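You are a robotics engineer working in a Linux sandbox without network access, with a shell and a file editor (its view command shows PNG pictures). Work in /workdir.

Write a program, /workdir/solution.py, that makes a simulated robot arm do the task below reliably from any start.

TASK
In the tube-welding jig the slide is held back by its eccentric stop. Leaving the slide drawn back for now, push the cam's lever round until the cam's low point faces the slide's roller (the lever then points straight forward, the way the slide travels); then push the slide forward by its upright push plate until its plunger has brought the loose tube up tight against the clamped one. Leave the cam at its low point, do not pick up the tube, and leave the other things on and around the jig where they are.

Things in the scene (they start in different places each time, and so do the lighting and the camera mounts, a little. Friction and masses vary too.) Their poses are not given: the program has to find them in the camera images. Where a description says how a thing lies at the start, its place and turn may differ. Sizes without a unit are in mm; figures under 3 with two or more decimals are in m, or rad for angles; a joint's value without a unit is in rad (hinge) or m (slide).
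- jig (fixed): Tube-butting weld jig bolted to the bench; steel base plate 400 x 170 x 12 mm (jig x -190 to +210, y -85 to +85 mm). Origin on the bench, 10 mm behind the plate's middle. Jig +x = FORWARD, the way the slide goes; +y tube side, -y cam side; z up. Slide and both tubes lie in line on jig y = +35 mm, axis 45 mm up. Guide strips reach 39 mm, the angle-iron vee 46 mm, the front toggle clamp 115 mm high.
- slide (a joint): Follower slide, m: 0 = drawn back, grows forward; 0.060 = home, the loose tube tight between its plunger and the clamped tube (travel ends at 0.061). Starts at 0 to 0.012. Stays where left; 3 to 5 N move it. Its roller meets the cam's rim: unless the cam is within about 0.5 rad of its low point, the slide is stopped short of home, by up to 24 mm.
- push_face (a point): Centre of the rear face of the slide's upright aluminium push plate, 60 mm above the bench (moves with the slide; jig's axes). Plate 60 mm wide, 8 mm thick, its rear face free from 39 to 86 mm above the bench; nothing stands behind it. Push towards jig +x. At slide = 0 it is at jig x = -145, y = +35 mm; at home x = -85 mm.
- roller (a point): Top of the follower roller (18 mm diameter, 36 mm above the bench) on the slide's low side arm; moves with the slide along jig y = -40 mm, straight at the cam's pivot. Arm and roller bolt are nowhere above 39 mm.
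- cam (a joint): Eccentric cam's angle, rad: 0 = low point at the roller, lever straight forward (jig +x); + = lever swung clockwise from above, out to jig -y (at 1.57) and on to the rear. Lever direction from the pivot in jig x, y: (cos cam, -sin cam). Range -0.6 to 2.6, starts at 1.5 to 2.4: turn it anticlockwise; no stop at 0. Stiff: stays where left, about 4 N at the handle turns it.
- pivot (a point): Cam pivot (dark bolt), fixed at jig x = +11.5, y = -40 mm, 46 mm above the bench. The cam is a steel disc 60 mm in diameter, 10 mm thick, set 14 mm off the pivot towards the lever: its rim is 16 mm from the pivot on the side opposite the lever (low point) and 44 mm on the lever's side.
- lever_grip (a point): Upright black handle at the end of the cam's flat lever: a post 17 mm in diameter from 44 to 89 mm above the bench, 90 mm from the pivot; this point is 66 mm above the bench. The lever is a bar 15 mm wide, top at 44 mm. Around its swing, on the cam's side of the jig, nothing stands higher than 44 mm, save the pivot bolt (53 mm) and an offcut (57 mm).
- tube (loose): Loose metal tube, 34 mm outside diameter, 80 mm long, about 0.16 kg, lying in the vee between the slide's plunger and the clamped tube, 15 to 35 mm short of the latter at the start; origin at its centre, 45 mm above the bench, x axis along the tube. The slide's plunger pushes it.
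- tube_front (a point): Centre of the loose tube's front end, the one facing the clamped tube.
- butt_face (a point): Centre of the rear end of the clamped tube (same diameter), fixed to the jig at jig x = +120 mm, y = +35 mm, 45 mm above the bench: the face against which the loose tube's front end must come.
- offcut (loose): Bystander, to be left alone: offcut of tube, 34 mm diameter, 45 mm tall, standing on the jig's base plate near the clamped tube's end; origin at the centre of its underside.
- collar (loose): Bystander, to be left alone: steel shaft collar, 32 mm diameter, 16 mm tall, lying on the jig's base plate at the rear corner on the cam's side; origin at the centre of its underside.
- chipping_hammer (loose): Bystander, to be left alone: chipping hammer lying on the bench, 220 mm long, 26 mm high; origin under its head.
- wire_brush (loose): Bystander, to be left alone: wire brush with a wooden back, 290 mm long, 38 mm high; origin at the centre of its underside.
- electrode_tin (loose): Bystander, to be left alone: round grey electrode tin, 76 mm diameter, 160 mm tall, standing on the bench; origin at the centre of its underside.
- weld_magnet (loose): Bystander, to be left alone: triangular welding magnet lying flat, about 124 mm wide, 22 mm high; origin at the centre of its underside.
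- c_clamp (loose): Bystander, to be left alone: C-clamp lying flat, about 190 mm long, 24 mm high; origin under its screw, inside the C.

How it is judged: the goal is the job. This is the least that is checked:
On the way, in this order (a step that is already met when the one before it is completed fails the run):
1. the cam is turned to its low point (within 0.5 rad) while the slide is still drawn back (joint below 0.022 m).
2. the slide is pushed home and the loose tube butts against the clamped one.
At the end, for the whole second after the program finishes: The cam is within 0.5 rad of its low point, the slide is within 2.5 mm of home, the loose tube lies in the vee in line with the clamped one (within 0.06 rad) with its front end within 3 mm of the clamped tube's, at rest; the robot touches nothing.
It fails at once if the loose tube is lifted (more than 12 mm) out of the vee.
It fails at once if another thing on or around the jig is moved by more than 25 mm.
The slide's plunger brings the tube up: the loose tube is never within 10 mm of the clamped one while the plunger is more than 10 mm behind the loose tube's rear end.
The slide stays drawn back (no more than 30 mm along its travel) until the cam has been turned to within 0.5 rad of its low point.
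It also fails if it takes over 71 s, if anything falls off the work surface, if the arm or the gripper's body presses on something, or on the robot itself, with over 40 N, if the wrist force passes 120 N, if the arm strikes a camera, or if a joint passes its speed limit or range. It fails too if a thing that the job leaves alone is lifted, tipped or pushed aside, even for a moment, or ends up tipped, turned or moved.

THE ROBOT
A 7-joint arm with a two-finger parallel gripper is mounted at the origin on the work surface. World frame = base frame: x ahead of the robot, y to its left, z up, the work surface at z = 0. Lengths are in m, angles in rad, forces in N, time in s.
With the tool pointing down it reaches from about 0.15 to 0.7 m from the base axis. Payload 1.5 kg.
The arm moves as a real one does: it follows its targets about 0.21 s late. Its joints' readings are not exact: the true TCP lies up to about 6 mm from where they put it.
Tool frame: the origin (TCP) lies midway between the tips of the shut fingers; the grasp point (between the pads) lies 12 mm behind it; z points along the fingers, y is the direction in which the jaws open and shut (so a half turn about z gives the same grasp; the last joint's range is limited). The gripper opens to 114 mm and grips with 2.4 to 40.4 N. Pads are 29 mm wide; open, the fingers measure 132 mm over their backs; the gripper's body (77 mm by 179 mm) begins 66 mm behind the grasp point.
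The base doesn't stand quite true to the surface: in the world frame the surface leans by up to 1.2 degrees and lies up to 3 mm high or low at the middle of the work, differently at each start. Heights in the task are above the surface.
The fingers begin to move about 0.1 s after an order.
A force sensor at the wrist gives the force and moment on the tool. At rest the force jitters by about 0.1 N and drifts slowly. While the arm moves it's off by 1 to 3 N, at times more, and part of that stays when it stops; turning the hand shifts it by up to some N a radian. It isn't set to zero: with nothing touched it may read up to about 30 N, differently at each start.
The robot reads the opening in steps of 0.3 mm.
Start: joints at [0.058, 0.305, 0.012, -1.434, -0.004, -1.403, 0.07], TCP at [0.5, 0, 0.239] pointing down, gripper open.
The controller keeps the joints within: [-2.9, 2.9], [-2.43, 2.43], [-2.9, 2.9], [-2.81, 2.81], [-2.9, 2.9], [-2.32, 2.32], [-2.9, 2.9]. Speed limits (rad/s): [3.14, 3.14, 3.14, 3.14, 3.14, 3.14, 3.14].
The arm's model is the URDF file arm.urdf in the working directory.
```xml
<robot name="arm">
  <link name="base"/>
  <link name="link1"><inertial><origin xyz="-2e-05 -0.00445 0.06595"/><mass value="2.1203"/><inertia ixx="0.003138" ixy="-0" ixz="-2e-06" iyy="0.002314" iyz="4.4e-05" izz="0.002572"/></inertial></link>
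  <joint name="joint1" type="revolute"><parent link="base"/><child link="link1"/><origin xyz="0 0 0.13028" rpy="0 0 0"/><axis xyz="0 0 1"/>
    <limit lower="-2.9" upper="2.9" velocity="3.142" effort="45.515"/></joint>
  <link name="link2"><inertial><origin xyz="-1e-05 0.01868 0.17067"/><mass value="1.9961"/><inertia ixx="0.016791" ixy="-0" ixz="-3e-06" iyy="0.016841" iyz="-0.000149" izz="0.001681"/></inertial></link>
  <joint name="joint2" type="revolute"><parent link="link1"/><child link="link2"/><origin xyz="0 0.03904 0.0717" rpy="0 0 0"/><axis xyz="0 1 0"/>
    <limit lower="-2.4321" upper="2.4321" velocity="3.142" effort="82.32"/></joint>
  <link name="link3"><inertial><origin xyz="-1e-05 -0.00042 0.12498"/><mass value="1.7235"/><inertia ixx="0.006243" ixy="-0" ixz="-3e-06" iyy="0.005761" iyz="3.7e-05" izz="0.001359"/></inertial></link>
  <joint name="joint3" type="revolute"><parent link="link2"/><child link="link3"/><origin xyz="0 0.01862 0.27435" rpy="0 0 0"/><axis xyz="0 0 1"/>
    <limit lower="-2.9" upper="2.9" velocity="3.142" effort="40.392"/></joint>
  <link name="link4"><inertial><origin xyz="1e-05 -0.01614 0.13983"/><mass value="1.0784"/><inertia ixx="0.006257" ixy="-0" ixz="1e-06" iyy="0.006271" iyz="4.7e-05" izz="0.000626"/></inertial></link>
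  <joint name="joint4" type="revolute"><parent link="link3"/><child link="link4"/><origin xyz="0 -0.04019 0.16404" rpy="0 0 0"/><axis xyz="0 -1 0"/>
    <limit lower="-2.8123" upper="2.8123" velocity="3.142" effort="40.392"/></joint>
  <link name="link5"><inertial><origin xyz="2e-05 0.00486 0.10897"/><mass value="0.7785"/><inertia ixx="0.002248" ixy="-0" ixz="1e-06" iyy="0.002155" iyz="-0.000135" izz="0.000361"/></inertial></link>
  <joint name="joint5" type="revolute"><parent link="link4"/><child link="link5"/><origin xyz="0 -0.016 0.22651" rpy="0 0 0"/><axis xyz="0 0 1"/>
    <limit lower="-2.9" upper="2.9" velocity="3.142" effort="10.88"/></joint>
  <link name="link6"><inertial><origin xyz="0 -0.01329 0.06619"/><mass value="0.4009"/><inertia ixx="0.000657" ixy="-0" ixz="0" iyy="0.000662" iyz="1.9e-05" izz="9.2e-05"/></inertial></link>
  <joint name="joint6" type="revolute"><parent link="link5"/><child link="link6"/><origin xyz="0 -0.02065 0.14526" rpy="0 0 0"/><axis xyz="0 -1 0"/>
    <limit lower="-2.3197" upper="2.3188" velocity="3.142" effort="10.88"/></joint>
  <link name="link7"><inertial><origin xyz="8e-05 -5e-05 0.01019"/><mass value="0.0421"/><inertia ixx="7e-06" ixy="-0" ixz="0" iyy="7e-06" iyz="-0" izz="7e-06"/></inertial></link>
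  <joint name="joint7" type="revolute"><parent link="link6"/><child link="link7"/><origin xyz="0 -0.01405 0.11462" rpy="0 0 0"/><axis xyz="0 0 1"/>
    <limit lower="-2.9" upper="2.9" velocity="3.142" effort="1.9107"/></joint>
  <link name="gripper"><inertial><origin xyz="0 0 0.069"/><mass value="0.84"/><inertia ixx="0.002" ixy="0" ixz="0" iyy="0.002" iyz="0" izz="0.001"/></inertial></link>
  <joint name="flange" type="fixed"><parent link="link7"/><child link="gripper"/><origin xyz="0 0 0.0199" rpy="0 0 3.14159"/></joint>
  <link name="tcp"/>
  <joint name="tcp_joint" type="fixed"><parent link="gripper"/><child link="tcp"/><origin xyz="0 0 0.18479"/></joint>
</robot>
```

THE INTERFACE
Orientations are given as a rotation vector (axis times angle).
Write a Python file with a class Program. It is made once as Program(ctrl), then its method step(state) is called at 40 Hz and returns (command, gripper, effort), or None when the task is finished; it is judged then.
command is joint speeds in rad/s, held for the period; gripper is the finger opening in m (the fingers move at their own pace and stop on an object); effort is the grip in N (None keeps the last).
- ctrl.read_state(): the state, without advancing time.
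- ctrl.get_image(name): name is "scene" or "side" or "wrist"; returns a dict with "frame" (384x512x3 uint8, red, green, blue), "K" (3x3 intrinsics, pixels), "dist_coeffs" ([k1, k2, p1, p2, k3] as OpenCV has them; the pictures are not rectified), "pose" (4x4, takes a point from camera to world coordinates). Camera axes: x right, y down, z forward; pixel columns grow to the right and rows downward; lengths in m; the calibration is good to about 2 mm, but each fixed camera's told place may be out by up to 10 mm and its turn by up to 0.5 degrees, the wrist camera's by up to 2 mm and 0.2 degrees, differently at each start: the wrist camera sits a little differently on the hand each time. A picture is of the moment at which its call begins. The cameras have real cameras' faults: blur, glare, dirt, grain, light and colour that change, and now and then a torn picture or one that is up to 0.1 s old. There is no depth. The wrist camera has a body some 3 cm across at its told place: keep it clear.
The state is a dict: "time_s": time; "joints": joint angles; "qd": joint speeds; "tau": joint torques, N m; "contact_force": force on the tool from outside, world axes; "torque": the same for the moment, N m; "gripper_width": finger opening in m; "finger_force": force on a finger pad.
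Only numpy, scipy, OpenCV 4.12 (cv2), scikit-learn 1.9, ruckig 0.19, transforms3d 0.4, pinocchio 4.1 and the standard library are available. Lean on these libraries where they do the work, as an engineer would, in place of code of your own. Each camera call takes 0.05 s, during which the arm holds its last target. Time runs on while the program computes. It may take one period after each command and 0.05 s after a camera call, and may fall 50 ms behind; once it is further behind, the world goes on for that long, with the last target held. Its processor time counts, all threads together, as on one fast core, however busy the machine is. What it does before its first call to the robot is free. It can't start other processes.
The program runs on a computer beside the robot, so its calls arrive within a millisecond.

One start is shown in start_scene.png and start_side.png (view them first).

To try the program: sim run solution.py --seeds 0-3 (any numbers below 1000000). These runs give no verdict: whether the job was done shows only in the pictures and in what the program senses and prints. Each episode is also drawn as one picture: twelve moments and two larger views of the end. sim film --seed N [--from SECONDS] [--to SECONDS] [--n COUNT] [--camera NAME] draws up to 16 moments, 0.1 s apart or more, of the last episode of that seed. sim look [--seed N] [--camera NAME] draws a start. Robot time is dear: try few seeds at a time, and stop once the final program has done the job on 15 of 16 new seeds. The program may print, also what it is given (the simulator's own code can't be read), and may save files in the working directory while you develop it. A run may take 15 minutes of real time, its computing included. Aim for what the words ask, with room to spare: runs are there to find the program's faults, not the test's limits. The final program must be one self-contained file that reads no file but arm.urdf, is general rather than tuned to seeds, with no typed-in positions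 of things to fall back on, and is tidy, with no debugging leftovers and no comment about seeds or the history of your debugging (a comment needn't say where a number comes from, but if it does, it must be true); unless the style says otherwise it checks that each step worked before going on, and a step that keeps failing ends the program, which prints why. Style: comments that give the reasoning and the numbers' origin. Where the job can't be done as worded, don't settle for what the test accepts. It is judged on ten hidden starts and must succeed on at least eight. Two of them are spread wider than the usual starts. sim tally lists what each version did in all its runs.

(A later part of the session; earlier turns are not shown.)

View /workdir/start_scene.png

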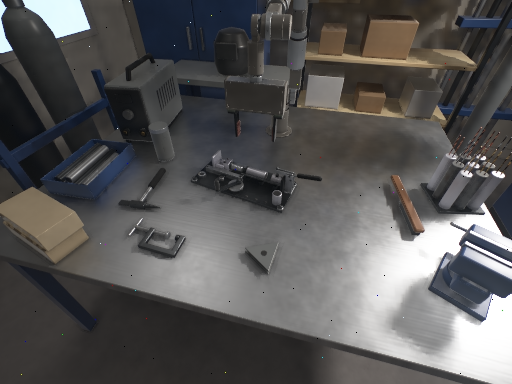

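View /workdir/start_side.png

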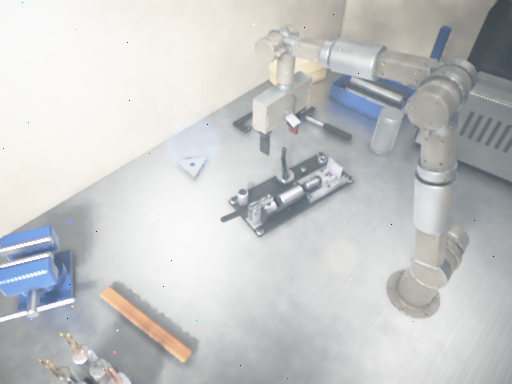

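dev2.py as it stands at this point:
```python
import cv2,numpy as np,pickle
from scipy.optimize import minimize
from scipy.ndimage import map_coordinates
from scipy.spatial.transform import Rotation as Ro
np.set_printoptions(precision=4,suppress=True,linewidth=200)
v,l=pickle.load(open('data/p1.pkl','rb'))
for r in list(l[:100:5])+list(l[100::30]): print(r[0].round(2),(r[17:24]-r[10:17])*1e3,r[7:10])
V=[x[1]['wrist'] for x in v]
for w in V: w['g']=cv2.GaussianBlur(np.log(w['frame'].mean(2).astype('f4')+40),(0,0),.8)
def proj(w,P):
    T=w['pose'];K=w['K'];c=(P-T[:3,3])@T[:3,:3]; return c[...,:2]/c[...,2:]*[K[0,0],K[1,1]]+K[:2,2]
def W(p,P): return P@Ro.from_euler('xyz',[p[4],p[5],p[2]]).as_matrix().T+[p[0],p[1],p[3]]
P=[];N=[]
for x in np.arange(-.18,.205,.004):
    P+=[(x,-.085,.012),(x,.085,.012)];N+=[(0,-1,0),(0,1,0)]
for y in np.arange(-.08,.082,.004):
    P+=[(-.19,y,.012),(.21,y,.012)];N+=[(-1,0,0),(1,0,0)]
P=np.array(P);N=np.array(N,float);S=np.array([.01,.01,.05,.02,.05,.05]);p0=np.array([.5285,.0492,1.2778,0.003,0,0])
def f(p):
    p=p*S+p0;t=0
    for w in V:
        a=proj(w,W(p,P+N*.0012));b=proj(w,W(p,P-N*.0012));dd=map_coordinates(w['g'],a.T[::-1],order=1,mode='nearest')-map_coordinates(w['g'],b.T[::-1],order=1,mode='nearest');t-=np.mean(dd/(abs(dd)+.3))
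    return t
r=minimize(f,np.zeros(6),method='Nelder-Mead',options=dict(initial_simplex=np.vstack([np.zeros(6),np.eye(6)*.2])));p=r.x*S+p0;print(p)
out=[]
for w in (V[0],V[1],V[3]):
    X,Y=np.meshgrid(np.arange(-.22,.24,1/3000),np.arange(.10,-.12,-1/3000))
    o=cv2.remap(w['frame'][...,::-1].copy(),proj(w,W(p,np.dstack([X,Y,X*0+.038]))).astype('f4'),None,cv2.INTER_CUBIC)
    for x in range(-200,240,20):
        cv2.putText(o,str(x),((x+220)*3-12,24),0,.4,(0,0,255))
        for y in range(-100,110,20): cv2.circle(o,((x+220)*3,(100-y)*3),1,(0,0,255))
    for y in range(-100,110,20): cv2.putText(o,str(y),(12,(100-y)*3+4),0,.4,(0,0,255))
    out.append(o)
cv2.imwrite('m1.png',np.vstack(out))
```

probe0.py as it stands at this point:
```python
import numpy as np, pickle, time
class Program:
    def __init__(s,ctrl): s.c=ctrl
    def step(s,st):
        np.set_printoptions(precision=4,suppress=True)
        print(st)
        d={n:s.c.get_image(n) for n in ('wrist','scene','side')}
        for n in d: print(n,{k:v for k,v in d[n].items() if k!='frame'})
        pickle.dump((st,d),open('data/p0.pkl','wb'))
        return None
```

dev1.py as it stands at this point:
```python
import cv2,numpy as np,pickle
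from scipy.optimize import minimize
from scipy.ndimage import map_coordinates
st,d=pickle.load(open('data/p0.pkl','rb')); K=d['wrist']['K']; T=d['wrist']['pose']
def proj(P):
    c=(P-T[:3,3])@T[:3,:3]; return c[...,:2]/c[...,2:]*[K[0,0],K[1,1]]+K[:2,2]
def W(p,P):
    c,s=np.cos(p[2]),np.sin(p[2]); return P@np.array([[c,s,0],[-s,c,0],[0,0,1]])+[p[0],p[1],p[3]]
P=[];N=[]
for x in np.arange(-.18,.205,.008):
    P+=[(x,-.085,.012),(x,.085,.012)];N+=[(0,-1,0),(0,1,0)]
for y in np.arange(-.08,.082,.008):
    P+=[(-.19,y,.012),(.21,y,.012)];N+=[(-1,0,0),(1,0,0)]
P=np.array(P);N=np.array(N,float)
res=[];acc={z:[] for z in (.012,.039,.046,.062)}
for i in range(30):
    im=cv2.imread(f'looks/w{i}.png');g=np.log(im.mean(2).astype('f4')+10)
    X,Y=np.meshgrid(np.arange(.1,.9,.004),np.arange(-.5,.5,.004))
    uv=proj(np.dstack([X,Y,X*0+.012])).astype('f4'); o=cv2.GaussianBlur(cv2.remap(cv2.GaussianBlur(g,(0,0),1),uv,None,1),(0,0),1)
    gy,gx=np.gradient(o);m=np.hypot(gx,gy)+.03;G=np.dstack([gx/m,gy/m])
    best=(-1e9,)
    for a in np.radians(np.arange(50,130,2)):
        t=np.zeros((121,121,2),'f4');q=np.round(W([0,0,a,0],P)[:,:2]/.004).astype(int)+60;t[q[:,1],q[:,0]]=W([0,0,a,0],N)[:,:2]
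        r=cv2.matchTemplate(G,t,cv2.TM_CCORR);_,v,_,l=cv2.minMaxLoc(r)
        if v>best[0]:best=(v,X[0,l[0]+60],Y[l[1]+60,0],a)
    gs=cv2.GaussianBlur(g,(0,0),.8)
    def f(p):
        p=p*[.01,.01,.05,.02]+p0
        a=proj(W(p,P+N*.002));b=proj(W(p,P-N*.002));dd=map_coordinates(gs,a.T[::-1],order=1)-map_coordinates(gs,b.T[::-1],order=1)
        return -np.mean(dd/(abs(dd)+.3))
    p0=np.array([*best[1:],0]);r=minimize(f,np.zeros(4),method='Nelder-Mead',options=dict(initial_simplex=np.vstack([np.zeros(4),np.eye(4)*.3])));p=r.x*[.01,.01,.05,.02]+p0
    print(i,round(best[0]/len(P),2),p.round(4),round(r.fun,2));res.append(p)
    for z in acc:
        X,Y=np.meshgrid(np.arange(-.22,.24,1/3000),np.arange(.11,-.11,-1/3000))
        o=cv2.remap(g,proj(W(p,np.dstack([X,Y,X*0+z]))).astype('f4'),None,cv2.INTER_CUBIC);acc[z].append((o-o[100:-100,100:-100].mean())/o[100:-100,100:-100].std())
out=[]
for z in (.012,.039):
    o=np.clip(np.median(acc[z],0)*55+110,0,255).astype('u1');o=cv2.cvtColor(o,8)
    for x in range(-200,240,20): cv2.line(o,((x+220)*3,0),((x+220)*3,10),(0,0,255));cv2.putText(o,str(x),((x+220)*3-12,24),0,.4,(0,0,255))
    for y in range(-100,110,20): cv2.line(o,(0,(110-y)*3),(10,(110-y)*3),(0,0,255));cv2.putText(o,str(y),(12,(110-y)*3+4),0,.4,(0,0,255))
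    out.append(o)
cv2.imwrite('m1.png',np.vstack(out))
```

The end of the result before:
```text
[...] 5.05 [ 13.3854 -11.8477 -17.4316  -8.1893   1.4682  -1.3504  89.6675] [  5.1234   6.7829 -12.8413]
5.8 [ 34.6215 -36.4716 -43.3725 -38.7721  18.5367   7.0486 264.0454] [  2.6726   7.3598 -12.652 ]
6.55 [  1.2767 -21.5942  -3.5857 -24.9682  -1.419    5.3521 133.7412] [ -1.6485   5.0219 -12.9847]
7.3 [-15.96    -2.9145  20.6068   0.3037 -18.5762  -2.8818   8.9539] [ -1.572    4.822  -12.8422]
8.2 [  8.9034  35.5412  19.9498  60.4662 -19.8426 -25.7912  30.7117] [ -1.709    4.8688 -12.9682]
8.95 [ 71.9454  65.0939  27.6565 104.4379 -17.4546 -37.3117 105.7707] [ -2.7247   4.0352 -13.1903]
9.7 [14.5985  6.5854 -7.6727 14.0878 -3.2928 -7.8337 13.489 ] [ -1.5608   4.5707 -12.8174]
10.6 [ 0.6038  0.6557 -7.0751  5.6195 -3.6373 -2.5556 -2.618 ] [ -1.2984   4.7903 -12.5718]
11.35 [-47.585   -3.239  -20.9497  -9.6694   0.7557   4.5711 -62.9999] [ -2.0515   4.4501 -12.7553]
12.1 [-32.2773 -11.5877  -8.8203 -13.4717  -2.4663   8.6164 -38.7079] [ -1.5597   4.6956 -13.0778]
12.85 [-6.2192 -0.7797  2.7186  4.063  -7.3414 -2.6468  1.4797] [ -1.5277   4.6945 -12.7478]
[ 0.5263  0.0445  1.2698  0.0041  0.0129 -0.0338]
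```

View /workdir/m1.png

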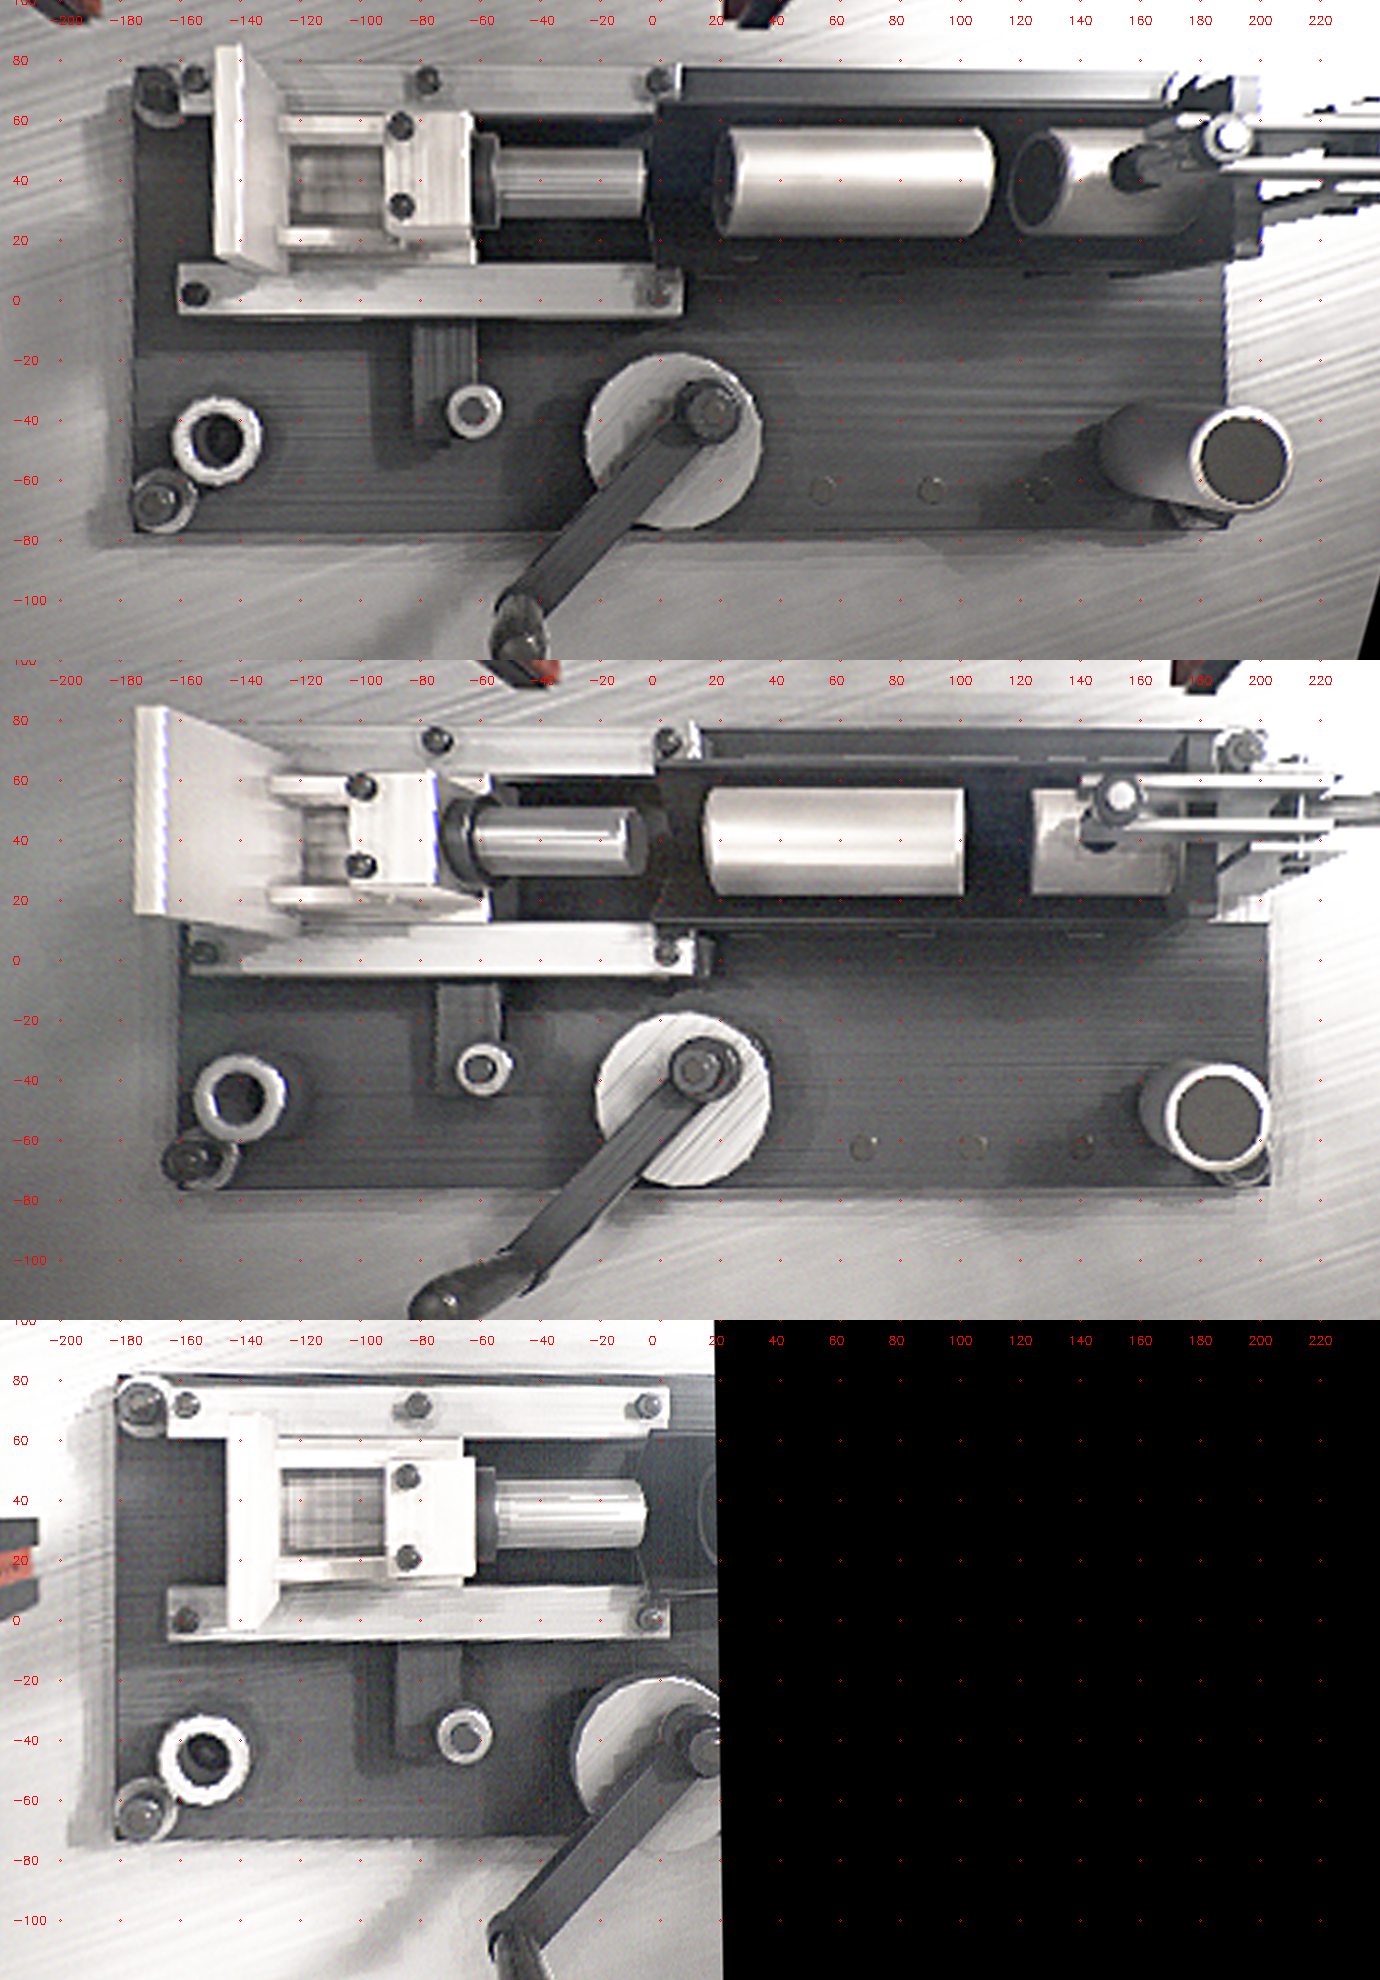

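```bash
cd /workdir; cat > solution.py <<'E'
"""Tube-welding jig: turn the cam to its low point, then push the slide home.

Seeing.  The jig is grey on grey and the light varies, so it is found by its edges: a
model made of "this side is brighter than that" point pairs is fitted to wrist pictures.
Only the wrist camera is used: it is the closest and the best calibrated, and it shares
much of the joint readings' error with the fingers, so that part cancels.

Doing.  Both steps are pushes with the shut fingers, and nothing is gripped: the handle
is free to slide over the finger, so an error in the pivot's place causes no jam.
Each step is checked in a fresh picture and repeated if it fell short.

Units are m, rad, N and s.  Dimensions are the task's unless marked as measured, which
means read off wrist pictures rectified onto the jig.
"""
from dataclasses import dataclass, replace

import cv2
import numpy as np
import pinocchio as pin
from scipy.ndimage import map_coordinates
from scipy.optimize import minimize

# ---- The jig, in its own frame
PLATE_REAR, PLATE_FRONT, PLATE_SIDE, PLATE_TOP = -0.190, 0.210, 0.085, 0.012
STRIP_REAR, STRIP_FRONT = -0.163, 0.005        # guide strip on the cam's side, measured
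STRIP_OUTER, STRIP_INNER = -0.0075, 0.010      # measured
DECK_Z = 0.036              # roller's top; the strip's and the disc's measure about the same
LINE_Y, LINE_Z = 0.035, 0.045                  # axis of the slide and the tubes
TUBE_RADIUS, TUBE_LENGTH, BUTT_X = 0.017, 0.080, 0.120
PIVOT = np.array([0.0115, -0.040, 0.0])
DISC_RADIUS, DISC_OFFSET = 0.030, 0.014
LEVER_LENGTH, LEVER_HALF_WIDTH, LEVER_TOP, HANDLE_RADIUS = 0.090, 0.0075, 0.044, 0.0085
CAM_RANGE = (-0.6, 2.6)
ROLLER_RADIUS, ROLLER_BOLT_RADIUS = 0.009, 0.0045      # the bolt's is measured
ROLLER_X = -0.0745          # at slide = 0: then at home it meets the rim at cam = 0.5
PUSH_FACE_X, SLIDE_HOME = -0.145, 0.060

# ---- The robot
DT = 1 / 40
SETTLE_TIME = 0.5           # over twice the arm's 0.21 s lag
JOINT_SPEED = 2.0           # about two thirds of the limit
JOINT_MARGIN = 0.05
TOOL_DOWN = np.diag([1.0, -1.0, -1.0])         # at heading 0, the camera towards world +x
FINGER_THICKNESS = 0.009    # (132 mm over the backs - 114 mm opening) / 2
FINGER_HALF_WIDTH = 0.0145
GRIP = 30.0                 # well over any push, so the shut fingers act as one piece
FORCE_DRIFT = 6.0           # N per rad of hand turn allowed for the sensor's shifting zero

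# ---- Heights of the fingertips above the bench
LOOK_Z = 0.175              # the jig and its lever just fit in the picture
TRAVEL_Z = 0.140            # 25 mm over the toggle clamp, the jig's highest part
LEVER_Z = 0.062             # 18 mm over the lever bar, 27 mm down the handle
LEVER_BACK_Z = 0.072        # pushing back, the fingers stand by the tube (top at 62 mm)
SLIDE_Z = 0.056             # 17 mm over the guide strips, 30 mm down the push plate
STANDOFF = 0.018            # gap when lowering beside a part: three times the TCP's error

# ---- What counts as done
CAM_TOLERANCE = 0.08        # 7 mm at the handle, about what the arm can be trusted to
SLIDE_BACK = 0.022
SLIDE_TOLERANCE = 0.002
GAP_TOLERANCE = 0.002
SEAT_FORCE = 14.0           # 5 N slide friction + tube + 3 N sensor error, and some to spare
MIN_MATCH = 0.2             # edge score (1 is perfect) below which a part is not seen
ATTEMPTS = 3
LAST_ATTEMPT_TIME = 52.0    # an attempt and its check take up to about 17 s of the 71 s


class Failure(Exception):
    """The job cannot go on; the message says why."""


def rot_z(angle):
    c, s = np.cos(angle), np.sin(angle)
    return np.array([[c, -s, 0.0], [s, c, 0.0], [0.0, 0.0, 1.0]])


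# ======================================================================== edge model
# An edge set is an array [2, n, 3]: n points on the bright side and n on the dark side.
EDGE_REACH = 0.0015         # from the edge to either point: about a pixel at LOOK_Z
EDGE_SPACING = 0.004


def edge_pairs(points, to_bright):
    step = EDGE_REACH * np.asarray(to_bright, float)
    return np.array([points + step, points - step])


def line_edge(start, end, z, to_bright):
    count = 1 + int(np.linalg.norm(np.subtract(end, start)) / EDGE_SPACING)
    return edge_pairs(np.linspace([*start, z], [*end, z], count), [*to_bright, 0])


def rim_edge(centre, radius, angles):
    """Rim of a level circle that is bright inside."""
    outward = np.column_stack([np.cos(angles), np.sin(angles), np.zeros_like(angles)])
    return edge_pairs(centre + radius * outward, -outward)


# The plate is darker than the bench.  Stretches hidden by taller parts are left out.
PLATE_EDGES = np.hstack([
    line_edge((PLATE_REAR, -PLATE_SIDE), (PLATE_FRONT, -PLATE_SIDE), PLATE_TOP, (0, -1)),
    line_edge((STRIP_FRONT, PLATE_SIDE), (PLATE_FRONT, PLATE_SIDE), PLATE_TOP, (0, 1)),
    line_edge((PLATE_REAR, -PLATE_SIDE), (PLATE_REAR, 0), PLATE_TOP, (-1, 0)),
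    line_edge((PLATE_FRONT, -PLATE_SIDE), (PLATE_FRONT, 0), PLATE_TOP, (1, 0))])
STRIP_EDGES = np.hstack([
    line_edge((STRIP_REAR, STRIP_OUTER), (STRIP_FRONT, STRIP_OUTER), DECK_Z, (0, 1)),
    line_edge((STRIP_REAR, STRIP_OUTER), (STRIP_REAR, STRIP_INNER), DECK_Z, (1, 0)),
    line_edge((STRIP_FRONT, STRIP_OUTER), (STRIP_FRONT, STRIP_INNER), DECK_Z, (-1, 0))])
# The stretch of the dark vee that the loose tube covers both when butted and 35 mm short.
TUBE_SPAN = (BUTT_X - TUBE_LENGTH, BUTT_X - 0.035)
TUBE_EDGES = np.hstack([
    line_edge(*[(x, LINE_Y + side * TUBE_RADIUS) for x in TUBE_SPAN], LINE_Z, (0, -side))
    for side in (-1, 1)])
# About the pivot, at cam = 0: the bright disc, less the arc under the lever, and the dark
# lever from the pivot's washer to the handle's foot.
CAM_EDGES = np.hstack(
    [rim_edge((DISC_OFFSET, 0, DECK_Z), DISC_RADIUS, np.linspace(0.45, 2 * np.pi - 0.45, 60))]
    + [line_edge((0.013, side * LEVER_HALF_WIDTH), (0.078, side * LEVER_HALF_WIDTH),
                 LEVER_TOP, (0, side)) for side in (-1, 1)])
# At slide = 0: the bright roller and (sides swapped) its dark bolt.
FULL_TURN = np.linspace(0, 2 * np.pi, 24, endpoint=False)
ROLLER_EDGES = np.hstack([
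    rim_edge((ROLLER_X, PIVOT[1], DECK_Z), ROLLER_RADIUS, FULL_TURN),
    rim_edge((ROLLER_X, PIVOT[1], DECK_Z), ROLLER_BOLT_RADIUS, FULL_TURN[::2])[::-1]])
FIXED_EDGES = np.hstack([PLATE_EDGES, STRIP_EDGES, TUBE_EDGES])


def cam_edges(cam):
    return CAM_EDGES @ rot_z(-cam).T + PIVOT


def roller_edges(slide):
    return ROLLER_EDGES + [slide, 0, 0]


# ======================================================================== perception
@dataclass(frozen=True)
class Jig:
    """The jig's place and its two joints.  The bench's lean is ignored: 1.2 degrees is
    under 4 mm of height where the fingers work, and their clearances allow for it."""
    origin: np.ndarray
    yaw: float
    cam: float = 0.0
    slide: float = 0.0

    def to_world(self, points):
        return np.asarray(points) @ rot_z(self.yaw).T + self.origin


class View:
    """A wrist picture made from several shots taken at rest."""

    def __init__(self, shots):
        self.K, self.dist, self.pose = (np.asarray(shots[-1][key], float)
                                        for key in ("K", "dist_coeffs", "pose"))
        # The median removes a torn shot and some grain.
        grey = np.median([shot["frame"].mean(axis=2) for shot in shots], axis=0)
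        self.grey = grey.astype(np.float32)
        # Brightness relative to the surroundings hardly depends on exposure or glare;
        # the 10 grey levels keep grain in black areas from counting as contrast.
        self.relative = (cv2.GaussianBlur(self.grey, (0, 0), 0.8)
                         / (cv2.GaussianBlur(self.grey, (0, 0), 8) + 10))

    def sample(self, image, points):
        """The image's values at world points; NaN outside the picture."""
        local = (points - self.pose[:3, 3]) @ self.pose[:3, :3]
        pixels, _ = cv2.projectPoints(local.reshape(-1, 3), np.zeros(3), np.zeros(3),
                                      self.K, self.dist)
        values = map_coordinates(image, pixels[:, 0, ::-1].T, order=1, cval=np.nan)
        return values.reshape(points.shape[:-1])


def match(views, jig, edges):
    """How well an edge set shows, -1 to 1.  A pair's vote levels off (it is half at 30 %
    contrast), so that a few glints cannot outvote a long faint edge."""
    bright, dark = np.hstack([v.sample(v.relative, jig.to_world(edges)) for v in views])
    contrast = np.nan_to_num(bright - dark)
    return float(np.mean(contrast / (np.abs(contrast) + 0.3)))


def search_jig(view):
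    """The jig's rough pose: every place in the picture is tried at every turn."""
    cell, half = 0.004, 60      # 60 cells reach past the plate's farthest corner (227 mm)
    xs = view.pose[0, 3] + np.arange(-0.5, 0.5, cell)
    ys = view.pose[1, 3] + np.arange(-0.6, 0.6, cell)
    grid = np.dstack([*np.meshgrid(xs, ys), np.zeros((len(ys), len(xs)))])
    # Each layer of edges is compared with a plan view at its own height: no parallax.
    layers = [(PLATE_TOP, PLATE_EDGES), (DECK_Z, np.hstack([STRIP_EDGES, TUBE_EDGES]))]
    slopes = []
    for z, _ in layers:
        plan = cv2.GaussianBlur(view.sample(view.relative, grid + [0, 0, z]), (5, 5), 1)
        slope = np.nan_to_num(np.dstack(np.gradient(plan)[::-1]))
        slopes.append(slope / (np.linalg.norm(slope, axis=2, keepdims=True) + 0.04))
    slopes = np.dstack(slopes).astype(np.float32)

    found = []
    for yaw in np.radians(np.arange(-180, 180, 3)):     # at most 6 mm out at the corners
        template = np.zeros((2 * half + 1, 2 * half + 1, 4), np.float32)
        for i, (_, edges) in enumerate(layers):
            bright, dark = (edges @ rot_z(yaw).T)[..., :2]
            cols, rows = np.round((bright + dark) / 2 / cell).astype(int).T + half
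            template[rows, cols, 2 * i:2 * i + 2] = (bright - dark) / (2 * EDGE_REACH)
        _, score, _, (col, row) = cv2.minMaxLoc(cv2.matchTemplate(slopes, template, cv2.TM_CCORR))
        found.append((score, Jig(np.array([xs[col + half], ys[row + half], 0.0]), yaw)))
    return max(found, key=lambda pair: pair[0])[1]


def polish(views, jig, edges_of, count):
    """Best match near `jig` over the first `count` of x, y, z, yaw, cam and slide."""
    unit = np.array([0.003, 0.003, 0.005, 0.015, 0.04, 0.002])    # each is about two pixels

    def moved(steps):
        d = np.pad(steps, (0, 6 - count)) * unit
        return Jig(jig.origin + d[:3], jig.yaw + d[3], jig.cam + d[4], jig.slide + d[5])

    def cost(steps):
        trial = moved(steps)
        return -match(views, trial, edges_of(trial))

    simplex = np.vstack([np.zeros(count), np.eye(count)])
    return moved(minimize(cost, simplex[0], method="Nelder-Mead",
                          options={"initial_simplex": simplex, "xatol": 0.03}).x)


def fit_jig(views, guess):
    """Pose, cam and slide from a guess of the pose; None if a part is not really seen."""
    # An edge attracts from only a few mm away, so the guess is first tried up to 9 mm off.
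    shifts = np.linspace(-0.009, 0.009, 7)
    jig = max((replace(guess, origin=guess.origin + [x, y, 0]) for x in shifts for y in shifts),
              key=lambda trial: match(views, trial, FIXED_EDGES))
    jig = polish(views, jig, lambda _: FIXED_EDGES, 4)
    # The joints are sought over their whole ranges, so that a check owes nothing to hope.
    cam = max(np.arange(*CAM_RANGE, 0.02), key=lambda c: match(views, jig, cam_edges(c)))
    slide = max(np.arange(-0.004, SLIDE_HOME + 0.005, 0.001),
                key=lambda s: match(views, jig, roller_edges(s)))

    def parts(j):
        return [FIXED_EDGES, cam_edges(j.cam), roller_edges(j.slide)]

    jig = polish(views, replace(jig, cam=cam, slide=slide), lambda j: np.hstack(parts(j)), 6)
    return jig if all(match(views, jig, part) > MIN_MATCH for part in parts(jig)) else None


def tube_gap(view, jig):
    """Length of dark vee showing behind the clamped tube; infinite if there is no tube."""
    if match([view], jig, TUBE_EDGES) < MIN_MATCH:
        return np.inf
    step = 0.0005
    x, around = np.meshgrid(np.arange(TUBE_SPAN[0], BUTT_X + 0.002, step),
                            np.linspace(-0.6, 0.6, 9))
    crown = np.dstack([x, LINE_Y + TUBE_RADIUS * np.sin(around),
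                       LINE_Z + TUBE_RADIUS * np.cos(around)])
    profile = view.sample(view.grey, jig.to_world(crown)).mean(axis=0)
    covered = x[0] < TUBE_SPAN[1]
    tube = np.median(profile[covered])
    vee = np.median(view.sample(view.grey, jig.to_world(TUBE_EDGES[1])))
    # The threshold is nearer the vee's grey, so that a shadow on the tube is not a gap.
    return step * np.count_nonzero(profile[~covered] < vee + (tube - vee) / 3)


# ======================================================================== motion
class Arm:
    """Moves of the shut, downward hand.  A pose is a TCP position and a heading (the world
    direction of the camera's side).  Moves are generators of joint speeds."""

    def __init__(self):
        self.model = pin.buildModelFromUrdf("arm.urdf")
        self.data = self.model.createData()
        self.frame = self.model.getFrameId("tcp")
        self.state = None                               # the latest reading
        self.q = self.position = self.heading = None    # the target

    def tcp(self, joints):
        pin.framesForwardKinematics(self.model, self.data, np.asarray(joints))
        return self.data.oMf[self.frame].copy()

    def wait(self, duration=SETTLE_TIME):
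        for _ in range(round(duration / DT)):
            yield np.zeros(7)

    def start(self):
        """Once the servos have settled, the readings equal the controller's target."""
        yield from self.wait()
        self.q = np.array(self.state["joints"])
        tcp = self.tcp(self.q)
        self.position = tcp.translation
        self.heading = np.arctan2(tcp.rotation[1, 0], tcp.rotation[0, 0])

    @staticmethod
    def easy_heading(heading, position):
        """The heading or its half turn, whichever keeps the last joint nearer mid-range."""
        bearing = np.arctan2(position[1], position[0])
        return heading - np.pi * np.round((heading - bearing) / np.pi)

    def speeds_to(self, position, heading):
        """Joint speeds that take the target to a nearby pose in one period."""
        # Straight down the arm reaches about 0.7 m.  From 0.68 m on the fingers lean
        # outward by 2 rad/m, which spares the wrist, 0.32 m up, two thirds of the excess.
        radius = np.hypot(*position[:2])
        lean = 2.0 * max(0.0, radius - 0.68) * np.array([position[1], -position[0], 0]) / radius
        rotation = pin.exp3(lean) @ rot_z(heading) @ TOOL_DOWN
        tcp = self.tcp(self.q)
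        error = np.r_[position - tcp.translation, pin.log3(rotation @ tcp.rotation.T)]
        jac = pin.computeFrameJacobian(self.model, self.data, self.q, self.frame,
                                       pin.LOCAL_WORLD_ALIGNED)
        jac[:, 2] = 0           # six joints suffice; holding the third keeps the elbow up
        speeds = jac.T @ np.linalg.solve(jac @ jac.T + 1e-5 * np.eye(6), error) / DT
        speeds /= max(1.0, np.abs(speeds).max() / JOINT_SPEED)
        q = self.q + speeds * DT
        if np.any(np.abs(q) > self.model.upperPositionLimit - JOINT_MARGIN):
            raise Failure("the move would take a joint out of its range")
        self.q, self.position, self.heading = q, position, heading
        return speeds

    def guard(self, limit):
        """A test for the force having changed by more than `limit`; make it at rest."""
        zero, heading = np.array(self.state["contact_force"]), self.heading
        return lambda: (np.linalg.norm(self.state["contact_force"] - zero)
                        > limit + FORCE_DRIFT * abs(self.heading - heading))

    def follow(self, path, duration, guard=None, ease=True):
        """Run along path(0..1).  Returns whether the guard stopped the move."""
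        for u in np.linspace(0, 1, 1 + int(np.ceil(duration / DT)))[1:]:
            if guard and guard():
                return True
            yield self.speeds_to(*path(u * u * (3 - 2 * u) if ease else u))
        return False

    def move(self, position, heading=None, speed=0.15, guard=None, ease=True):
        """A straight move at a mean `speed`, the hand turning at a mean 1 rad/s at most."""
        start, facing = self.position, self.heading
        turn = 0.0 if heading is None else heading - facing
        duration = max(0.35, np.linalg.norm(position - start) / speed, abs(turn))
        return (yield from self.follow(lambda u: (start + u * (position - start), facing + u * turn),
                                       duration, guard, ease))


# ======================================================================== the job
class Program:
    def __init__(self, ctrl):
        cv2.setNumThreads(1)    # the time of all threads is charged, so more gain nothing
        self.ctrl = ctrl
        self.arm = Arm()
        self.jig = None
        self.camera_offset = None       # in the tool frame
        self.job = self.run()

    def step(self, state):
        self.arm.state = state
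        speeds = next(self.job, None)
        return None if speeds is None else (speeds, 0.0, GRIP)

    def run(self):
        try:
            yield from self.arm.start()
            yield from self.find_jig()
            yield from self.turn_cam()
            yield from self.close_slide()
            print("Done: cam at its low point, slide home, tubes butted.")
        except Failure as failure:
            print(f"Giving up: {failure}.")
            yield from self.arm.wait()

    def attempts(self, trouble):
        """Counts a step's attempts, and fails the job when they or the time run out."""
        for attempt in range(ATTEMPTS):
            if self.arm.state["time_s"] > LAST_ATTEMPT_TIME:
                raise Failure(f"{trouble}, and there is no time for another attempt")
            yield attempt
        raise Failure(f"{trouble} after {ATTEMPTS} attempts")

    # ---- looking
    def picture(self):
        yield from self.arm.wait()
        view = View([self.ctrl.get_image("wrist") for _ in range(3)])
        self.camera_offset = self.arm.tcp(self.arm.state["joints"]).actInv(view.pose[:3, 3].copy())
        return view

    def picture_over(self, x):
        """A picture from over jig `x`, with the jig lying along the picture's width."""
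        spot = self.jig.to_world([x, -0.015, LOOK_Z])   # off centre for the lever's overhang
        heading = self.arm.easy_heading(self.jig.yaw - np.pi / 2, spot)
        offset = rot_z(heading) @ TOOL_DOWN @ self.camera_offset
        yield from self.arm.move(spot - offset * [1, 1, 0], heading)
        return (yield from self.picture())

    def find_jig(self):
        """Search a wide picture, then fit two close ones whose parallax gives the height."""
        overview = self.arm.position
        for attempt in self.attempts("the jig is not found"):
            if attempt:         # from higher up more bench shows and the glare lies elsewhere
                yield from self.arm.move(overview + [0, 0, 0.05 * attempt], 0.0)
            view = yield from self.picture()
            self.jig = polish([view], search_jig(view), lambda _: FIXED_EDGES, 4)
            if match([view], self.jig, FIXED_EDGES) < MIN_MATCH:
                continue
            views = [(yield from self.picture_over(0.08)), (yield from self.picture_over(-0.06))]
            self.jig = fit_jig(views, self.jig)
            if self.jig:
                print(f"Jig at {self.jig.origin.round(4)}, yaw {self.jig.yaw:.3f}; "
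                      f"cam {self.jig.cam:.3f} rad, slide {1e3 * self.jig.slide:.1f} mm.")
                return

    def inspect(self, x):
        """Measure the joints afresh.  Returns the gap between the tubes."""
        for shift in (0.0, -0.03, -0.06):       # a step aside moves glare and lens dirt
            view = yield from self.picture_over(x + shift)
            seen = fit_jig([view], self.jig)
            if seen:
                # The jig is bolted down, and the pose from two pictures is the better one.
                self.jig = replace(self.jig, cam=seen.cam, slide=seen.slide)
                gap = tube_gap(view, seen)
                print(f"At {self.arm.state['time_s']:.1f} s: cam {seen.cam:.3f} rad, "
                      f"slide {1e3 * seen.slide:.1f} mm, gap {1e3 * gap:.1f} mm.")
                return gap
        raise Failure("the cam and the slide cannot be made out, so the step is unchecked")

    # ---- pushing
    def above(self, position):
        return np.array([position[0], position[1], self.jig.origin[2] + TRAVEL_Z])

    def lower_to(self, position, heading):
        """Come straight down to a pose.  If something is in the way, go up and return False."""
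        yield from self.arm.move(self.above(position), heading)
        yield from self.arm.wait(0.3)
        touched = self.arm.guard(8.0)           # clear of the 3 N that moving alone shows
        yield from self.arm.move(position, speed=0.06, guard=touched)
        if not touched():
            yield from self.arm.wait(0.3)
        if not touched():
            return True
        print("The fingers met something on the way down.")
        yield from self.arm.move(self.above(position))
        return False

    def turn_cam(self):
        aim = 0.0
        for _ in self.attempts("the cam is not at its low point"):
            swept = yield from self.push_lever(aim)
            yield from self.inspect(PIVOT[0])
            if self.jig.slide > SLIDE_BACK:
                raise Failure("the slide did not stay drawn back")
            if abs(self.jig.cam) < CAM_TOLERANCE:
                return
            if swept:   # a full sweep's miss is a calibration error: aim off by as much
                aim = np.clip(aim - self.jig.cam, -2 * CAM_TOLERANCE, 2 * CAM_TOLERANCE)

    def push_lever(self, aim):
        """Sweep the handle to cam = `aim`.  The hand turns with the lever, so the flat back
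        of a finger always pushes square to it.  Returns whether the sweep was completed."""
        jig = self.jig
        side = np.sign(jig.cam - aim)           # +1: the fingers are clockwise of the handle
        z = LEVER_Z if side > 0 else LEVER_BACK_Z
        touch = HANDLE_RADIUS + FINGER_THICKNESS
        midway = (jig.cam + aim) / 2
        forward = self.arm.easy_heading(jig.yaw - midway, jig.to_world(PIVOT)) + midway

        def pose(cam):
            return (jig.to_world(PIVOT + rot_z(-cam) @ [LEVER_LENGTH, -side * touch, z]),
                    forward - cam)

        def sweep(first, last, guard=None):     # at a mean 0.5 rad/s: 45 mm/s at the handle
            return self.arm.follow(lambda u: pose(first + u * (last - first)),
                                   0.3 + abs(last - first) / 0.5, guard)

        run_up = side * STANDOFF / LEVER_LENGTH
        if not (yield from self.lower_to(*pose(jig.cam + run_up))):
            return False
        # 16 N is four times what turns the cam.
        jammed = yield from sweep(jig.cam + run_up, aim, self.arm.guard(16.0))
        if jammed:
            print("The lever resists more than it should.")
        else:
            yield from self.arm.wait()
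        # Back off before rising, so as not to drag on the handle.
        reached = forward - self.arm.heading
        yield from sweep(reached, reached + run_up / 2)
        yield from self.arm.move(self.above(self.arm.position))
        return not jammed

    def close_slide(self):
        for attempt in self.attempts("the slide is not home with the tubes butted"):
            # If the slide stuck, try a little harder, still far below the 40 N limit.
            seated = yield from self.push_slide(SEAT_FORCE + 4.0 * attempt)
            # From over the loose tube's front half both the butt and the roller show.
            gap = yield from self.inspect(BUTT_X - TUBE_LENGTH / 4)
            if abs(self.jig.cam) > 2 * CAM_TOLERANCE:
                raise Failure("the cam has left its low point")
            if seated and abs(self.jig.slide - SLIDE_HOME) < SLIDE_TOLERANCE and gap < GAP_TOLERANCE:
                return

    def push_slide(self, force):
        """Push the plate until the tubes are felt to butt, and return whether they were.
        The fingers' edges push, which puts the hand's long side across the jig, away from
        tall things behind it."""
        def behind_plate(slide):
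            return self.jig.to_world([PUSH_FACE_X + slide - FINGER_HALF_WIDTH, LINE_Y, SLIDE_Z])

        start = behind_plate(self.jig.slide - STANDOFF)
        if not (yield from self.lower_to(start, self.arm.easy_heading(self.jig.yaw, start))):
            return False
        tight = self.arm.guard(force)
        # Arm and camera together may misplace home by about 10 mm, so the last stretch is a
        # creep: at 5 mm/s the lagging arm goes on by only 1 mm once the force is felt.
        seated = yield from self.arm.move(behind_plate(SLIDE_HOME - 0.012), speed=0.025, guard=tight)
        if not seated:
            seated = yield from self.arm.move(behind_plate(SLIDE_HOME + 0.015), speed=0.005,
                                              guard=tight, ease=False)
        yield from self.arm.move(self.arm.position - rot_z(self.jig.yaw)[:, 0] * STANDOFF, speed=0.03)
        yield from self.arm.move(self.above(self.arm.position))
        return seated
E
cat > dev3.py <<'E'
import pickle,time,cv2,numpy as np
from solution import *
cv2.setNumThreads(1)
st,d=pickle.load(open('data/p0.pkl','rb'))
def sc(V,j): return np.round([match(V,j,e) for e in (FIXED_EDGES,cam_edges(j.cam),roller_edges(j.slide),TUBE_EDGES)],2)
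for i in range(30):
    v=View([dict(d['wrist'],frame=cv2.imread(f'looks/w{i}.png'))]);t=time.time();j=search_jig(v);t1=time.time();j0=polish([v],j,lambda _:FIXED_EDGES,4);j=fit_jig([v],j0)
    print(i,round(t1-t,2),round(time.time()-t1,2),round(match([v],j0,FIXED_EDGES),2),j and (j.origin.round(4),np.round([j.yaw,j.cam,j.slide,tube_gap(v,j)],4),sc([v],j)))
vs,l=pickle.load(open('data/p1.pkl','rb'));V=[View([x[1]['wrist']]) for x in vs]
for s in ([0],[1],[0,1],[3],[4]):
    W=[V[i] for i in s];j=fit_jig(W,Jig(np.array([.5285,.049,0]),1.278));print(s,j,sc(W,j),tube_gap(W[0],j))
E
python dev3.py
```

```text
0 1.86 0.21 0.41 (array([0.526 , 0.048 , 0.0047]), array([1.274 , 2.438 , 0.0084, 0.0225]), array([0.4 , 0.48, 0.67, 0.56]))
1 1.75 0.14 0.34 (array([0.5388, 0.0245, 0.0026]), array([1.9848, 1.9124, 0.0032, 0.02  ]), array([0.34, 0.53, 0.6 , 0.48]))
2 1.71 0.22 0.41 (array([ 0.5724, -0.0798, -0.0065]), array([1.3253, 2.1674, 0.0063, 0.03  ]), array([0.41, 0.55, 0.65, 0.57]))
3 1.78 0.18 0.49 (array([ 0.5025,  0.0109, -0.0014]), array([1.6943e+00, 1.9222e+00, 4.0000e-04, 2.5000e-02]), array([0.49, 0.55, 0.67, 0.55]))
4 1.77 0.17 0.48 (array([ 0.5414, -0.0778,  0.0026]), array([1.3237, 1.8391, 0.0067, 0.018 ]), array([0.48, 0.6 , 0.7 , 0.64]))
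5 1.83 0.16 0.47 (array([ 0.4998, -0.0655, -0.0047]), array([1.4752e+00, 1.8980e+00, 2.0000e-04, 2.6500e-02]), array([0.47, 0.57, 0.71, 0.56]))
6 1.77 0.17 0.42 (array([0.484 , 0.0327, 0.004 ]), array([1.5419, 2.0845, 0.0112, 0.021 ]), array([0.42, 0.52, 0.65, 0.44]))
7 1.77 0.16 0.39 None
8 1.94 0.17 0.52 (array([0.5037, 0.0846, 0.002 ]), array([1.8485, 1.8605, 0.0108, 0.025 ]), array([0.52, 0.64, 0.77, 0.6 ]))
9 1.76 0.17 0.43 (array([ 0.4937, -0.02  , -0.0007]), array([1.8467, 2.3497, 0.0085, 0.018 ]), array([0.43, 0.53, 0.7 , 0.42]))
10 1.98 0.22 0.44 (array([ 0.5619, -0.0694,  0.0007]), array([1.3711, 1.6186, 0.0065, 0.02  ]), array([0.44, 0.58, 0.68, 0.66]))
11 1.75 0.17 0.5 (array([ 0.617 ,  0.0435, -0.003 ]), array([1.2813e+00, 2.3475e+00, 1.8000e-03, 3.2500e-02]), array([0.5 , 0.54, 0.75, 0.68]))
12 1.99 0.21 0.48 (array([ 5.779e-01,  8.730e-02, -2.000e-04]), array([1.3985, 1.7149, 0.0044, 0.021 ]), array([0.48, 0.61, 0.75, 0.61]))
13 1.71 0.16 0.45 (array([0.4783, 0.0827, 0.0034]), array([1.4544e+00, 2.3936e+00, 8.0000e-04, 2.2500e-02]), array([0.45, 0.52, 0.76, 0.45]))
14 1.79 0.14 0.42 (array([ 0.4987, -0.1302, -0.0032]), array([1.901 , 2.024 , 0.0074, 0.0195]), array([0.42, 0.5 , 0.66, 0.37]))
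15 1.97 0.21 0.52 (array([ 0.5174, -0.0588, -0.0073]), array([1.2916, 1.6758, 0.0051, 0.02  ]), array([0.51, 0.6 , 0.75, 0.62]))
16 1.52 0.12 0.48 (array([5.493e-01, 4.770e-02, 4.000e-04]), array([1.5252, 1.5196, 0.0075, 0.0175]), array([0.48, 0.62, 0.73, 0.55]))
17 1.95 0.18 0.46 (array([ 0.5273, -0.0364,  0.0014]), array([1.5319, 1.8603, 0.0029, 0.0255]), array([0.44, 0.55, 0.72, 0.56]))
18 1.77 0.14 0.42 (array([0.5834, 0.0826, 0.0033]), array([1.3168, 2.038 , 0.0113, 0.022 ]), array([0.41, 0.47, 0.68, 0.51]))
19 1.54 0.14 0.39 (array([0.5906, 0.0584, 0.0006]), array([1.2976, 2.1772, 0.0037, 0.019 ]), array([0.45, 0.51, 0.7 , 0.57]))
20 1.67 0.15 0.51 (array([0.5141, 0.0258, 0.0024]), array([1.6522, 1.5706, 0.0049, 0.032 ]), array([0.5 , 0.63, 0.73, 0.57]))
21 1.62 0.16 0.51 (array([ 0.5834, -0.0078,  0.0016]), array([1.3305, 2.3875, 0.0078, 0.026 ]), array([0.5 , 0.49, 0.72, 0.67]))
22 1.76 0.21 0.36 (array([ 0.4737, -0.0098,  0.004 ]), array([1.7481, 2.5993, 0.0043, 0.018 ]), array([0.36, 0.49, 0.67, 0.46]))
23 1.8 0.14 0.49 (array([ 0.5265, -0.0697,  0.0058]), array([1.3442, 2.2828, 0.0074, 0.03  ]), array([0.48, 0.52, 0.7 , 0.59]))
24 1.95 0.2 0.49 (array([ 0.5337, -0.09  , -0.0066]), array([1.6368, 2.0317, 0.0059, 0.018 ]), array([0.52, 0.62, 0.72, 0.51]))
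25 1.74 0.15 0.44 (array([ 0.5382, -0.181 , -0.0007]), array([ 1.5382e+00,  1.7060e+00, -1.0000e-03,  1.4500e-02]), array([0.44, 0.5 , 0.65, 0.55]))
26 1.76 0.17 0.35 (array([4.895e-01, 1.430e-02, 1.000e-04]), array([1.7932, 2.013 , 0.0102, 0.024 ]), array([0.35, 0.5 , 0.6 , 0.44]))
27 1.91 0.14 0.37 None
28 1.87 0.19 0.3 (array([0.5805, 0.0433, 0.0037]), array([1.2815e+00, 1.8176e+00, 1.0000e-04, 1.7000e-02]), array([0.29, 0.52, 0.53, 0.47]))
29 1.88 0.18 0.45 (array([ 0.4701, -0.0034,  0.0031]), array([1.4583, 1.5278, 0.0016, 0.027 ]), array([0.45, 0.59, 0.74, 0.51]))
[0] Jig(origin=array([0.52508321, 0.04790137, 0.00477291]), yaw=np.float64(1.2687448005280728), cam=np.float64(2.4408061847201816), slide=np.float64(0.008488497641131704)) [0.4  0.47 0.73 0.55] 0.0225
[1] Jig(origin=array([0.52421173, 0.04882585, 0.00054514]), yaw=np.float64(1.2723718053443953), cam=np.float64(2.3313483272970883), slide=np.float64(0.008852538976369465)) [0.43 0.53 0.71 0.62] 0.0225
[0, 1] Jig(origin=array([0.52453218, 0.04844867, 0.00231082]), yaw=np.float64(1.2705104785693797), cam=np.float64(2.3329560431164484), slide=np.float64(0.009225899493383347)) [0.39 0.49 0.68 0.58] 0.023
[3] Jig(origin=array([0.52590776, 0.04362753, 0.00119415]), yaw=np.float64(1.2694892722802902), cam=np.float64(2.348491892688301), slide=np.float64(0.009251739950286886)) [0.24 0.3  0.7  0.  ] inf
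[4] Jig(origin=array([0.52574001, 0.04507916, 0.00147629]), yaw=np.float64(1.2677857985070509), cam=np.float64(2.327600306506575), slide=np.float64(0.009186660399012347)) [0.4  0.53 0.66 0.68] 0.022
```

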